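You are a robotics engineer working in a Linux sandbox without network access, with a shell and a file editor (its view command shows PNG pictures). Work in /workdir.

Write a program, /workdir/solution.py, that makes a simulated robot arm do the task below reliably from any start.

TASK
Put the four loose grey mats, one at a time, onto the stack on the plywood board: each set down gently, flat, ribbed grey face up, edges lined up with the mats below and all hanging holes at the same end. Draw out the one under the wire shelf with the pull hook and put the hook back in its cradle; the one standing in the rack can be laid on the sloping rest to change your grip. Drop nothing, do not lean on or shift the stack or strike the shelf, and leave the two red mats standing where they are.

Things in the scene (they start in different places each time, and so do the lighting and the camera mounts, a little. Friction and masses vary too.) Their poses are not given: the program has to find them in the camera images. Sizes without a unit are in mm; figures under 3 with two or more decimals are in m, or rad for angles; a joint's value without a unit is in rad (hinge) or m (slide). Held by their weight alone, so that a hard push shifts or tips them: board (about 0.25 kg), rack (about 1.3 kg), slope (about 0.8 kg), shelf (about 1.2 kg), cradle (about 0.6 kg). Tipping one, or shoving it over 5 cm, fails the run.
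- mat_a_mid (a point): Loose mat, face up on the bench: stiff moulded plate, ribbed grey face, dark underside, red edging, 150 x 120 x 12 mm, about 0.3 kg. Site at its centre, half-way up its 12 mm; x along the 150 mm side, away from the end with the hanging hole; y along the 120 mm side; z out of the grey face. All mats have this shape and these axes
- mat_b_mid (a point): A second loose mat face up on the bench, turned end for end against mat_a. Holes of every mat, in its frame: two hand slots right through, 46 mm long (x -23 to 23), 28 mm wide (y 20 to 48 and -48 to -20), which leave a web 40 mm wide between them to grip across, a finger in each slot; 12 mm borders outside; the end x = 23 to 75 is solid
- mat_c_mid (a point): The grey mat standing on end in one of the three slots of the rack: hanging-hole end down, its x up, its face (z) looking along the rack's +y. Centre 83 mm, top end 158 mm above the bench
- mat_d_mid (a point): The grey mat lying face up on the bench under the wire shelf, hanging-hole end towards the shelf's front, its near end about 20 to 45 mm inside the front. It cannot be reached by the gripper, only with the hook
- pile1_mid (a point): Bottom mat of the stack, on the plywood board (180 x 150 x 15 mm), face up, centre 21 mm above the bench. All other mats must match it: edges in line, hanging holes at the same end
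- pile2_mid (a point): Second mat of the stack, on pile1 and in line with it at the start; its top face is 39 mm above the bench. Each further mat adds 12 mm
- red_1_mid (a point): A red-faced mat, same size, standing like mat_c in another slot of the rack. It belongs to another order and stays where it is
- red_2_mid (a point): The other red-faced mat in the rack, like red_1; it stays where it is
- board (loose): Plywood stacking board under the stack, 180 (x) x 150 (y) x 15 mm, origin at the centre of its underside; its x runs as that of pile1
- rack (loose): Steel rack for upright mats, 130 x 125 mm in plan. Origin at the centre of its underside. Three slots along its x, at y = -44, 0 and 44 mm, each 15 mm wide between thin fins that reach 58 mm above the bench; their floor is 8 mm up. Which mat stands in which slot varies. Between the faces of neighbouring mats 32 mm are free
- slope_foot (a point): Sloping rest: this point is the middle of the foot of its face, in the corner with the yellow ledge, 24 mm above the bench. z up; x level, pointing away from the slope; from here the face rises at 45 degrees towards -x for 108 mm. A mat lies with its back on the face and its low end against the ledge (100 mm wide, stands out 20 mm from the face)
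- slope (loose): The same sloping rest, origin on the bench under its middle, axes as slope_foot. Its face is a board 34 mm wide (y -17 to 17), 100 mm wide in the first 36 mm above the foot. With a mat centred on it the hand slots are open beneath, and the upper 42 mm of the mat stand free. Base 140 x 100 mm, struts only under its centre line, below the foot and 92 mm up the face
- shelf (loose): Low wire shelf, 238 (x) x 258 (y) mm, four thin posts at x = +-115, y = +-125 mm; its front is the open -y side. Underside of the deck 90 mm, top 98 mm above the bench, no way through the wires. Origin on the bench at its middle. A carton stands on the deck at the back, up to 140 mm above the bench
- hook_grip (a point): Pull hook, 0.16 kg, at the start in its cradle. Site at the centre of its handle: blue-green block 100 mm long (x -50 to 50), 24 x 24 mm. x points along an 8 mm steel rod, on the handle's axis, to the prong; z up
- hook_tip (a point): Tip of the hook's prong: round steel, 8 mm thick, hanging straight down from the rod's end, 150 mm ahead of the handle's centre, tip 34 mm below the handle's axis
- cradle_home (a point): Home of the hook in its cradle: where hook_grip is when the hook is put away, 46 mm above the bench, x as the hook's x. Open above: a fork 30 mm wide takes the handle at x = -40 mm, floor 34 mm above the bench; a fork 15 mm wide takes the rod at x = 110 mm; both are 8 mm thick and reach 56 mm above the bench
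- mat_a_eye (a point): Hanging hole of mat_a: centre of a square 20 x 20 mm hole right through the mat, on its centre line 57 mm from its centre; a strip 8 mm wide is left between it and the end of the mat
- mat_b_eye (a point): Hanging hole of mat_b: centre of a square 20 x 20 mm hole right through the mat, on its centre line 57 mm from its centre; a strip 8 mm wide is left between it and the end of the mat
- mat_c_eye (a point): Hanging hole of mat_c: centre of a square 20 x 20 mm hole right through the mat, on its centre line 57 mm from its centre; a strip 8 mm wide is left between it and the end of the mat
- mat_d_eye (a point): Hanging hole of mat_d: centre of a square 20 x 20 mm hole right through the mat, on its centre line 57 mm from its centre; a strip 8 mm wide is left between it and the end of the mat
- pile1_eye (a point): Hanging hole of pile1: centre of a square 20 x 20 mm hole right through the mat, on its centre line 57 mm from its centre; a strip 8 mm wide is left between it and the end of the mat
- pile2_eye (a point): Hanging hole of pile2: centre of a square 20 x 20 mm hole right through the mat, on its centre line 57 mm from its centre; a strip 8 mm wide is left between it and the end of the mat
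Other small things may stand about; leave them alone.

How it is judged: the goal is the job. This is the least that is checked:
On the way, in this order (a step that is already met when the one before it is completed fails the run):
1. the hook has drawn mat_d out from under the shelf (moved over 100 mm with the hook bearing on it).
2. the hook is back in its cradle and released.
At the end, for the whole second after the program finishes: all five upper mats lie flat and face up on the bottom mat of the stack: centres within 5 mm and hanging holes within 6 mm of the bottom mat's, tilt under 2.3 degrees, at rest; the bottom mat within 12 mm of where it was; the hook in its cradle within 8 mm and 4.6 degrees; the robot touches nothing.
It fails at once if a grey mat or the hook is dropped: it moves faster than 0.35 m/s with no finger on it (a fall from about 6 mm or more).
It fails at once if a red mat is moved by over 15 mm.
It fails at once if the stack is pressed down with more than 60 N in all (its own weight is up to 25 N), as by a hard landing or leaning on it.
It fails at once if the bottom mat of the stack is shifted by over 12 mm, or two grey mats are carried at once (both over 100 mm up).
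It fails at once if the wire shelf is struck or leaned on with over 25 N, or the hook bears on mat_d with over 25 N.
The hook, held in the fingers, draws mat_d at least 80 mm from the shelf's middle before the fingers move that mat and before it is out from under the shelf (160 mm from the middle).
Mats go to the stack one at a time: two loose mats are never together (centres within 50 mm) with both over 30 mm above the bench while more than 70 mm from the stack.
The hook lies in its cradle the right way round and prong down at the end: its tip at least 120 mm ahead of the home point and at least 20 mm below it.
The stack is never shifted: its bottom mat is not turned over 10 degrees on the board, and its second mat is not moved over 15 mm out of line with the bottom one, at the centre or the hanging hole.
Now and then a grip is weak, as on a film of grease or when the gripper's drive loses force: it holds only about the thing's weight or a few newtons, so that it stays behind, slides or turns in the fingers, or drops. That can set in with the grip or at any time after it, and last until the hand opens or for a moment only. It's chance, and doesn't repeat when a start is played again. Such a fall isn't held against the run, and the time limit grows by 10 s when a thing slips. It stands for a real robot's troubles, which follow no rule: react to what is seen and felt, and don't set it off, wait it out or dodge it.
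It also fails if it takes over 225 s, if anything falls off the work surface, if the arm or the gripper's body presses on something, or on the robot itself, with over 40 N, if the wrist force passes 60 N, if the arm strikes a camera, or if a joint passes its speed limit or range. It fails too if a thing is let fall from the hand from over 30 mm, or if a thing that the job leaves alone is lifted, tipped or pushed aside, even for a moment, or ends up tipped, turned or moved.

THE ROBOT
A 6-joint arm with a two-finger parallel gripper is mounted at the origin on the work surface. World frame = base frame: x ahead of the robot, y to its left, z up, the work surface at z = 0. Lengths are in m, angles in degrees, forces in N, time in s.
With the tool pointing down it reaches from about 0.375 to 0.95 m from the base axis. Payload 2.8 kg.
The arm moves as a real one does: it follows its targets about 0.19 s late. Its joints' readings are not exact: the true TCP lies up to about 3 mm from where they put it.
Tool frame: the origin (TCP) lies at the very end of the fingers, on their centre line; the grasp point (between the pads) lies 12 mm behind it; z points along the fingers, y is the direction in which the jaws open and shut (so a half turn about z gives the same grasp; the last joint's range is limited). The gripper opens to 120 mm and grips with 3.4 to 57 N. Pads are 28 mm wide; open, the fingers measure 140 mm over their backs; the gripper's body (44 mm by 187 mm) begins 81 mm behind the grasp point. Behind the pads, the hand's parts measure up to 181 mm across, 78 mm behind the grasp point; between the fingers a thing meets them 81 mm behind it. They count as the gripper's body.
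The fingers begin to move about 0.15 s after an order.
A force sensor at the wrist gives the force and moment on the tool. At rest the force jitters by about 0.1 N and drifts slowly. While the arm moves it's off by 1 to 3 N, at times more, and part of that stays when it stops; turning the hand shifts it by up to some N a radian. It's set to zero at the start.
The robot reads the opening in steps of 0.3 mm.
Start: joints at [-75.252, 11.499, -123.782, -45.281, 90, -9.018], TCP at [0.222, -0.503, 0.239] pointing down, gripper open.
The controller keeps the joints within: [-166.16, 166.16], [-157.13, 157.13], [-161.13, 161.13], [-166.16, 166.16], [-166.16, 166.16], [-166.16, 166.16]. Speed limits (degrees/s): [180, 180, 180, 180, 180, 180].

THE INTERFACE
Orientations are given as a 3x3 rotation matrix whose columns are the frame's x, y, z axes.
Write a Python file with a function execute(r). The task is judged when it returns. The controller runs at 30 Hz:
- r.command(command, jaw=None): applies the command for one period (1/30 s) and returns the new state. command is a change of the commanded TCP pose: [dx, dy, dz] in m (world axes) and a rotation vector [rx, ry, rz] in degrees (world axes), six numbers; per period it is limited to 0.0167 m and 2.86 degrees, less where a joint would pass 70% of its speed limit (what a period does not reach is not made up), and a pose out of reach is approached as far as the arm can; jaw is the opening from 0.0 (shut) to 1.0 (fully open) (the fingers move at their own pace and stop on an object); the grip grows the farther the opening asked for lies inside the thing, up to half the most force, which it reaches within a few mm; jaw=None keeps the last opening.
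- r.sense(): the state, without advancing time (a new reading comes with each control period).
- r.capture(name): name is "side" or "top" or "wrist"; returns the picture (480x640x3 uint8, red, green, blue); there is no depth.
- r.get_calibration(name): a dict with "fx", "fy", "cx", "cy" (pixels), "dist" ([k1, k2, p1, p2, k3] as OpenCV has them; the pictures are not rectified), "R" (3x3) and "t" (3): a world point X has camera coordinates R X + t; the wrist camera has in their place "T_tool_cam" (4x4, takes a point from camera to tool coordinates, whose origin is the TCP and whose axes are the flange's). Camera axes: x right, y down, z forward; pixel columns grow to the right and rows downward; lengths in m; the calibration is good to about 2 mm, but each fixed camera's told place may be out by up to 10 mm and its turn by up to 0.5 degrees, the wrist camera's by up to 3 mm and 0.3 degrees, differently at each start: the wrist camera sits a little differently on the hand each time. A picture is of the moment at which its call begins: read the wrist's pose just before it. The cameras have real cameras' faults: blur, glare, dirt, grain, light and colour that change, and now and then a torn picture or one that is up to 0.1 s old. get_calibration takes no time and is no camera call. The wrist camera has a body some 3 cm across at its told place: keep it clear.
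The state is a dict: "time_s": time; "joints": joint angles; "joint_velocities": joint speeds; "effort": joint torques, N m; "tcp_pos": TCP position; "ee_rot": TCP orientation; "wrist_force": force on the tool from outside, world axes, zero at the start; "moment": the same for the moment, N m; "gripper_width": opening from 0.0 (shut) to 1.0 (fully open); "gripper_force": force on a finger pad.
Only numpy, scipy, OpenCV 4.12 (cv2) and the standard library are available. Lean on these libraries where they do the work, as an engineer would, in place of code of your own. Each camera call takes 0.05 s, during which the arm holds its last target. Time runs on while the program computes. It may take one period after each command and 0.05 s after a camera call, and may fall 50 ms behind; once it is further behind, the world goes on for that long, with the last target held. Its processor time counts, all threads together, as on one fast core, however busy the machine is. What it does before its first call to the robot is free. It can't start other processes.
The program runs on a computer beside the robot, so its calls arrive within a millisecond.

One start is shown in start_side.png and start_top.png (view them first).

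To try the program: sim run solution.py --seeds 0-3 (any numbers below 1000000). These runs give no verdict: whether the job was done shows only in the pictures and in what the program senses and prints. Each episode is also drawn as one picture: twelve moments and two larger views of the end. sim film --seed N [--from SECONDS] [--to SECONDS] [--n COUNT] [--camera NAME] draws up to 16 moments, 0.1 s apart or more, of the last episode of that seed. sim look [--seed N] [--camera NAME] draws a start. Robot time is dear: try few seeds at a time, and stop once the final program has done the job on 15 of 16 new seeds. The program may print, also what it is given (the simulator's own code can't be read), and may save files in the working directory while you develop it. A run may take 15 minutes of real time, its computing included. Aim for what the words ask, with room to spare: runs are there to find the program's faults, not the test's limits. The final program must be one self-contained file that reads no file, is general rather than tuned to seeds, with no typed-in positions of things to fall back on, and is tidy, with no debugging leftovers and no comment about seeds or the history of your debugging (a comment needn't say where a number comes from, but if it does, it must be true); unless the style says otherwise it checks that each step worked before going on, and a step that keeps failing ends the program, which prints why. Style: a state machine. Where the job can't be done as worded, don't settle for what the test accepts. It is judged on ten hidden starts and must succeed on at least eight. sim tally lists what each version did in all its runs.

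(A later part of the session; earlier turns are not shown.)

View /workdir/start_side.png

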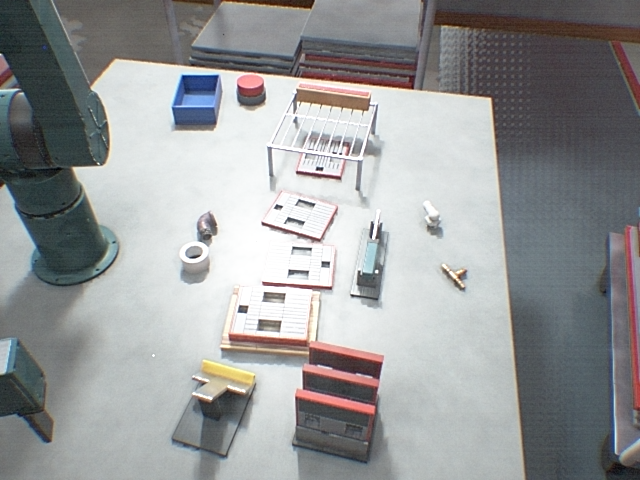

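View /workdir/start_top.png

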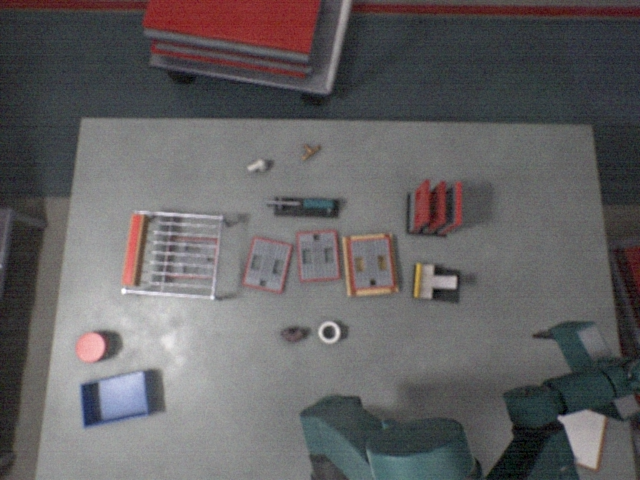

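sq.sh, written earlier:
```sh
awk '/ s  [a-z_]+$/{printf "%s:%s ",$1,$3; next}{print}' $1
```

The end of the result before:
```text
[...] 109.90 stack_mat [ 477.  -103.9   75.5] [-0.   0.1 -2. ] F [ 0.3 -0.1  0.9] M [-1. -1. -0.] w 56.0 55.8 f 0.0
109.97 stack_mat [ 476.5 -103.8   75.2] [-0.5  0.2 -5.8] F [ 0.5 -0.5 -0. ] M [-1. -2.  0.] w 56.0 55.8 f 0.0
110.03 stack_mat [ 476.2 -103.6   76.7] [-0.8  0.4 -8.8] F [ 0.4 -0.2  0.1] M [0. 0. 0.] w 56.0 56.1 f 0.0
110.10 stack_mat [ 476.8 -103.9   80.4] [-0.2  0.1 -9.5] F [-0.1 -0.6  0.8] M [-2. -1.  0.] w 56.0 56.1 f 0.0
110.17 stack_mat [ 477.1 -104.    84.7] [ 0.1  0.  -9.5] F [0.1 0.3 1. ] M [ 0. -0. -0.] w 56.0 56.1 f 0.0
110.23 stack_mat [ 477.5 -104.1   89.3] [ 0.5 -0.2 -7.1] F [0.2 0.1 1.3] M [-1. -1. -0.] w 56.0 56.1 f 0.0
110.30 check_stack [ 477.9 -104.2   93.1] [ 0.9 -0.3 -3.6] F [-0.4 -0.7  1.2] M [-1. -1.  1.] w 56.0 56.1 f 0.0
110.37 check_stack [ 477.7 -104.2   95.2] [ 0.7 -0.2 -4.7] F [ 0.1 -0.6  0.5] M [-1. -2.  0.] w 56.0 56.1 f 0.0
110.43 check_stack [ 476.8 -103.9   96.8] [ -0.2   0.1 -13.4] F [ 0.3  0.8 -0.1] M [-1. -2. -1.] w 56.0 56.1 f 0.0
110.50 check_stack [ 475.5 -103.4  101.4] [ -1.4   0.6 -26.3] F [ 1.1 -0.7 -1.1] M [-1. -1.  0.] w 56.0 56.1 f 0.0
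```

```bash
cd /workdir && sim run solution.py --seeds 310-315 > dev/out8.txt 2>&1; sh dev/sq.sh dev/out8.txt; sim tally | tail -2
```

```text
seed 310: ran (119.62 s, 1.18 s of it while the program computed)
  peaks (forces smoothed over 0.04 s; joint_speed as a share of its limit): {'wrist_N': 8.37, 'joint_speed': 0.57}
  printed:
0.0:survey 0.0:calibrate 9.1:measure_bench_mats 11.2:choose 11.2:grip_mat 17.3:lift_mat 18.4:stack_mat 22.5:check_stack               out of line by 1.5 mm
23.7:choose 23.7:grip_mat 27.9:lift_mat               the mat gives in the fingers
31.4:grip_mat 34.7:lift_mat 38.6:stack_mat 42.8:check_stack               out of line by 0.4 mm
44.0:choose 44.0:measure_shelf_mat 49.3:grip_hook 55.1:draw_mat 63.5:return_hook 69.4:check_cradle 70.9:check_draw 72.4:grip_mat 75.5:lift_mat 79.1:stack_mat 83.4:check_stack               out of line by 0.2 mm
84.6:choose 84.6:measure_slope 86.1:measure_rack 88.9:grip_racked_mat 93.1:lift_from_rack 95.9:lay_on_slope 103.0:grip_mat 108.1:lift_mat 110.7:stack_mat 116.4:check_stack               out of line by 0.4 mm
117.6:choose 117.6:finish     done: four mats stacked, hook in its cradle
seed 311: ran (118.73 s, 1.1 s of it while the program computed)
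  peaks (forces smoothed over 0.04 s; joint_speed as a share of its limit): {'wrist_N': 8.96, 'joint_speed': 0.57}
  printed:
0.0:survey 0.0:calibrate 8.9:measure_bench_mats 11.2:choose 11.2:grip_mat 17.2:lift_mat 21.5:stack_mat 25.8:check_stack               out of line by 1.3 mm
27.2:choose 27.2:grip_mat 32.7:lift_mat 33.9:stack_mat 38.6:check_stack               out of line by 0.7 mm
39.9:choose 39.9:measure_shelf_mat 43.0:grip_hook 48.9:draw_mat 57.7:return_hook 63.9:check_cradle 65.3:check_draw 66.9:grip_mat 71.9:grip_mat 75.3:lift_mat 78.3:stack_mat 83.5:check_stack               out of line by 0.5 mm
84.8:choose 84.8:measure_slope 86.2:measure_rack 89.1:grip_racked_mat 93.3:lift_from_rack 96.2:lay_on_slope 103.3:grip_mat 108.3:lift_mat 110.9:stack_mat 115.5:check_stack               out of line by 0.3 mm
116.8:choose 116.8:finish     done: four mats stacked, hook in its cradle
seed 312: ran (126.17 s, 1.03 s of it while the program computed)
  peaks (forces smoothed over 0.04 s; joint_speed as a share of its limit): {'wrist_N': 7.82, 'joint_speed': 0.61}
  printed:
0.0:survey 0.0:calibrate 8.9:measure_bench_mats 10.9:choose 10.9:grip_mat 16.9:lift_mat 18.1:stack_mat 22.2:check_stack               out of line by 1.4 mm
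23.5:choose 23.5:grip_mat 29.2:grip_mat 32.6:lift_mat 34.0:turn_mat 37.9:grip_mat 43.5:lift_mat 46.9:stack_mat 51.2:check_stack               out of line by 0.8 mm
52.4:choose 52.4:measure_shelf_mat 55.4:grip_hook 62.4:draw_mat 70.9:return_hook 77.0:check_cradle 78.4:check_draw 80.0:grip_mat 83.0:lift_mat 86.4:stack_mat 90.7:check_stack               out of line by 0.4 mm
91.8:choose 91.8:measure_slope 93.5:measure_rack 96.3:grip_racked_mat 100.7:lift_from_rack 103.5:lay_on_slope 110.6:grip_mat 115.8:lift_mat 118.2:stack_mat 123.0:check_stack               out of line by 0.4 mm
124.2:choose 124.2:finish     done: four mats stacked, hook in its cradle
seed 313: ran (113.15 s, 1.13 s of it while the program computed)
  peaks (forces smoothed over 0.04 s; joint_speed as a share of its limit): {'wrist_N': 8.33, 'joint_speed': 0.59}
  printed:
0.0:survey 0.0:calibrate 9.0:measure_bench_mats 11.0:choose 11.0:grip_mat 17.0:lift_mat 18.2:stack_mat 22.3:check_stack               out of line by 1.3 mm
23.6:choose 23.6:grip_mat 27.8:lift_mat 31.8:stack_mat 36.0:check_stack               out of line by 0.7 mm
37.3:choose 37.3:measure_shelf_mat 42.6:grip_hook 48.4:draw_mat 57.1:return_hook 63.2:check_cradle 64.5:check_draw 66.2:grip_mat 69.6:lift_mat 72.8:stack_mat 77.2:check_stack               out of line by 0.6 mm
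78.4:choose 78.4:measure_slope 79.9:measure_rack 82.8:grip_racked_mat 87.0:lift_from_rack 89.8:lay_on_slope 97.1:grip_mat 102.3:lift_mat 104.7:stack_mat 110.0:check_stack               out of line by 0.4 mm
111.2:choose 111.2:finish     done: four mats stacked, hook in its cradle
seed 314: ran (176.8 s, 1.83 s of it while the program computed)
  peaks (forces smoothed over 0.04 s; joint_speed as a share of its limit): {'wrist_N': 8.34, 'joint_speed': 0.6}
  printed:
0.0:survey 0.0:calibrate 8.9:measure_bench_mats 10.8:choose 10.8:grip_mat 16.8:lift_mat 21.1:stack_mat 25.3:check_stack               out of line by 1.0 mm
26.6:choose 26.6:grip_mat 32.4:lift_mat 33.6:stack_mat 38.3:check_stack               out of line by 0.6 mm
39.5:choose 39.5:measure_shelf_mat 42.6:grip_hook 48.0:grip_hook 56.4:draw_mat 65.2:return_hook               the hook gives in the fingers
73.1:check_cradle 77.9:find_lost_hook 80.1:check_cradle 84.7:find_lost_hook 86.9:check_cradle 91.5:check_draw 92.9:grip_mat 96.0:lift_mat 99.6:stack_mat 103.9:check_stack               out of line by 0.7 mm
105.1:choose 105.1:measure_slope 106.8:measure_rack 109.8:grip_racked_mat 114.0:lift_from_rack 116.8:lay_on_slope 124.0:grip_mat 127.3:find_lost_mat 130.6:remeasure_stack 132.3:grip_mat 138.4:grip_mat 139.9:find_lost_mat 143.2:remeasure_stack 144.9:grip_mat 147.8:find_lost_mat 151.0:remeasure_stack 152.8:grip_mat 155.7:find_lost_mat 158.9:remeasure_stack 160.6:grip_mat 166.1:lift_mat 168.5:stack_mat 173.5:check_stack               out of line by 0.6 mm
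174.8:choose 174.8:finish     done: four mats stacked, hook in its cradle
seed 315: ran (118.22 s, 1.12 s of it while the program computed)
  peaks (forces smoothed over 0.04 s; joint_speed as a share of its limit): {'wrist_N': 8.13, 'joint_speed': 0.59}
  printed:
0.0:survey 0.0:calibrate 8.9:measure_bench_mats 10.9:choose 10.9:grip_mat 16.9:lift_mat 18.1:stack_mat 22.2:check_stack               out of line by 1.2 mm
23.4:choose 23.4:grip_mat 27.6:lift_mat 31.8:stack_mat 36.1:check_stack               out of line by 0.8 mm
37.4:choose 37.4:measure_shelf_mat 42.7:grip_hook 48.4:draw_mat 56.8:return_hook 62.7:check_cradle 64.2:check_draw 65.7:grip_mat 68.8:lift_mat 72.5:stack_mat 76.8:check_stack               out of line by 0.3 mm
78.0:choose 78.0:measure_slope 79.5:measure_rack 82.4:grip_racked_mat 86.7:leave_rack 88.7:grip_racked_mat 92.6:lift_from_rack 95.4:lay_on_slope 102.5:grip_mat 107.6:lift_mat 110.2:stack_mat 114.9:check_stack               out of line by 0.4 mm
116.2:choose 116.2:finish     done: four mats stacked, hook in its cradle
seed 310 drawn, picture: /workdir/pics/film_83_310.png
seed 311 drawn, picture: /workdir/pics/film_83_311.png
seed 312 drawn, picture: /workdir/pics/film_83_312.png
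seed 313 drawn, picture: /workdir/pics/film_83_313.png
seed 314 drawn, picture: /workdir/pics/film_83_314.png
seed 315 drawn, picture: /workdir/pics/film_83_315.png
6 run
version 14, solution.py as it stands: 18 runs, on seeds 212,214,300-315; peak wrist force 15 N, highest fall 4 mm, largest shift of a thing to be left alone 2 mm
version 15, dev/dbg.py: 1 runs, on seeds 305; peak wrist force 9 N, highest fall 0 mm, largest shift of a thing to be left alone 2 mm
```

```bash
cd /workdir && python3 - <<'E'
import cv2,glob,numpy as np
I=[]
for s in range(300,316):
    f=[x for x in glob.glob(f'pics/film_*_{s}.png') if x.split('_')[1] in('70','76','83')][0]
    im=cv2.imread(f);w=im[740:1020,170:430];t=im[820:1020,840:1060]
    t=cv2.resize(t,(308,280),interpolation=cv2.INTER_CUBIC);x=np.hstack([w,t]);cv2.putText(x,str(s),(3,20),0,.7,(0,255,255),2);I.append(x)
cv2.imwrite('dev/a.png',np.vstack([np.hstack(I[i:i+4]) for i in range(0,16,4)]))
E
sim film --seed 314 --from 68 --to 92 --n 16 --camera wrist; sim film --seed 314 --from 125 --to 166 --n 16 --camera wrist
```

```text
picture: /workdir/pics/part_7_314.png
picture: /workdir/pics/part_8_314.png
```

View /workdir/dev/a.png

View /workdir/pics/part_7_314.png

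View /workdir/pics/part_8_314.png

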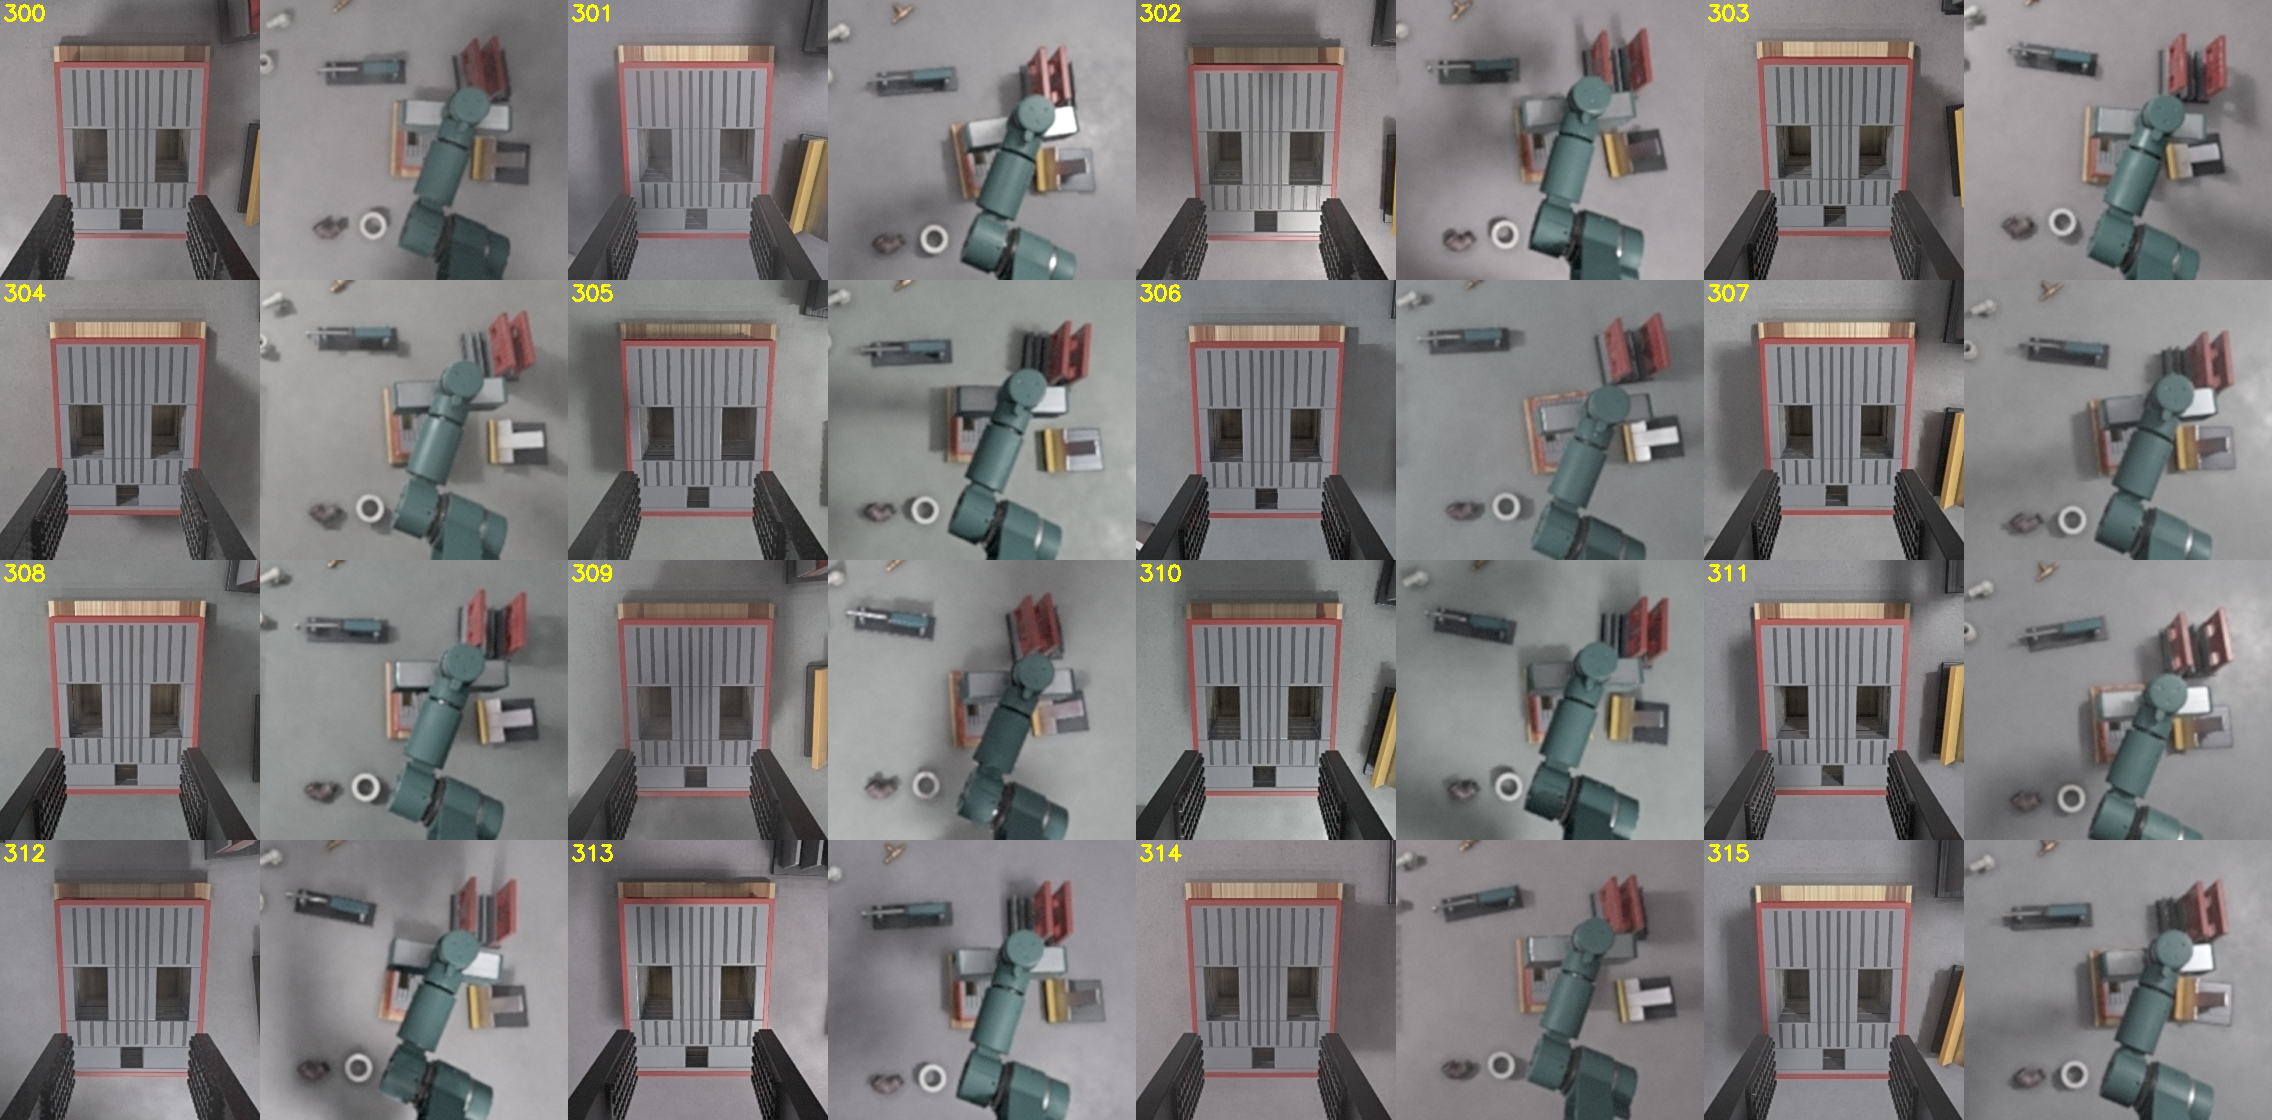

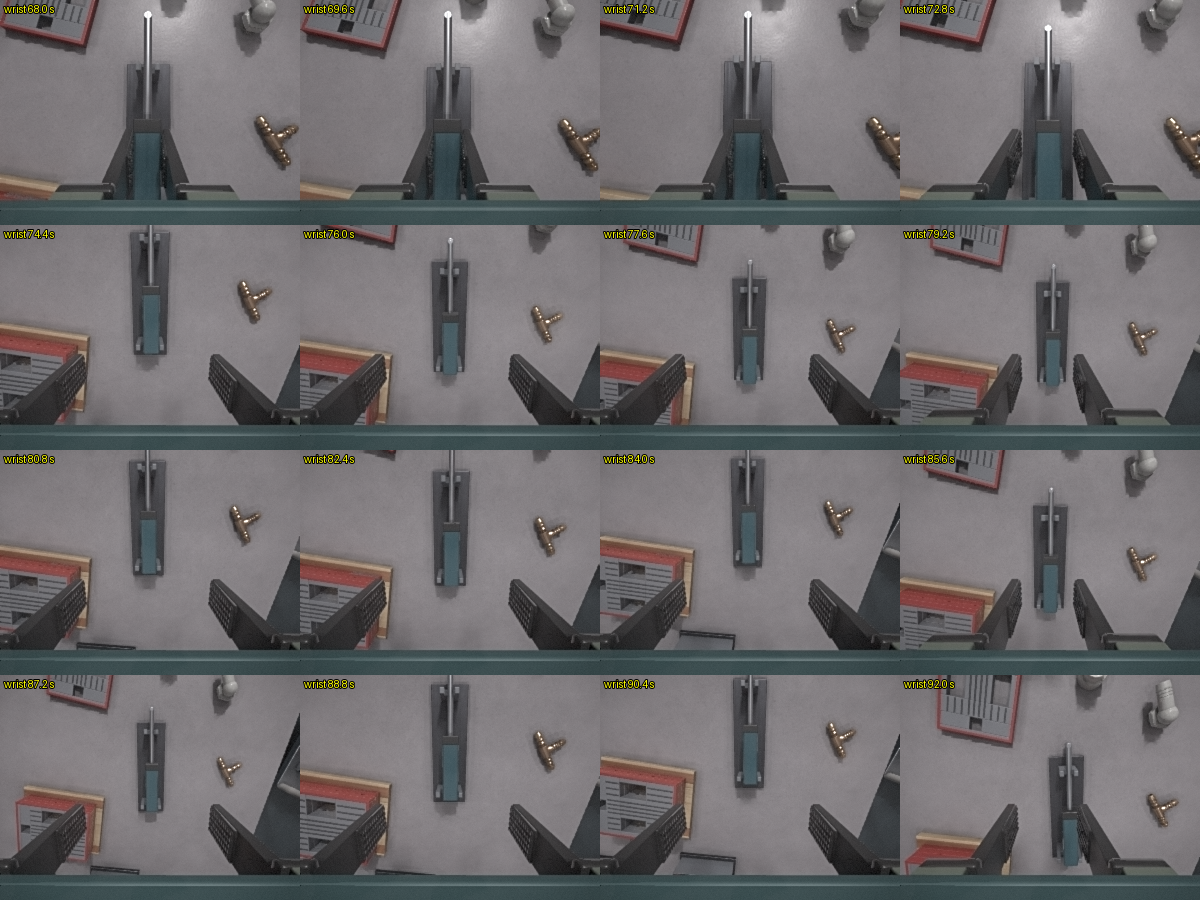

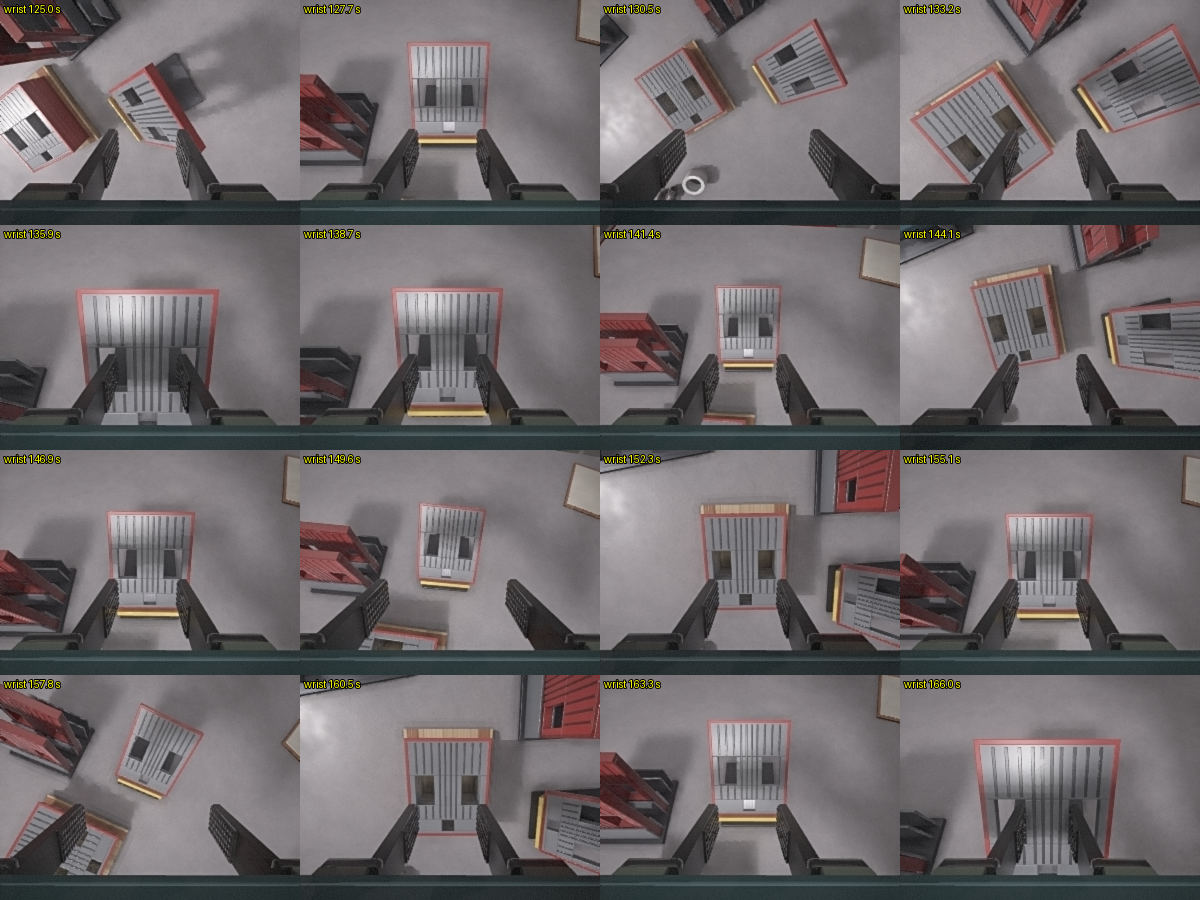

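```bash
cd /workdir && cat dev/p1_vision.py dev/p2_arm.py dev/p3_job.py | cmp - solution.py && grep -nE "seed|open\(|pickle|imwrite|TODO|debug" solution.py; grep -n "^import\|^from" solution.py; wc -l solution.py; sim tally | grep "as it stands"
```

```text
8:from collections import Counter, namedtuple
10:import cv2
11:import numpy as np
12:from scipy.ndimage import gaussian_filter1d, map_coordinates
13:from scipy.optimize import least_squares
14:from scipy.spatial.transform import Rotation
1420 solution.py
version 14, solution.py as it stands: 18 runs, on seeds 212,214,300-315; peak wrist force 15 N, highest fall 4 mm, largest shift of a thing to be left alone 2 mm
```

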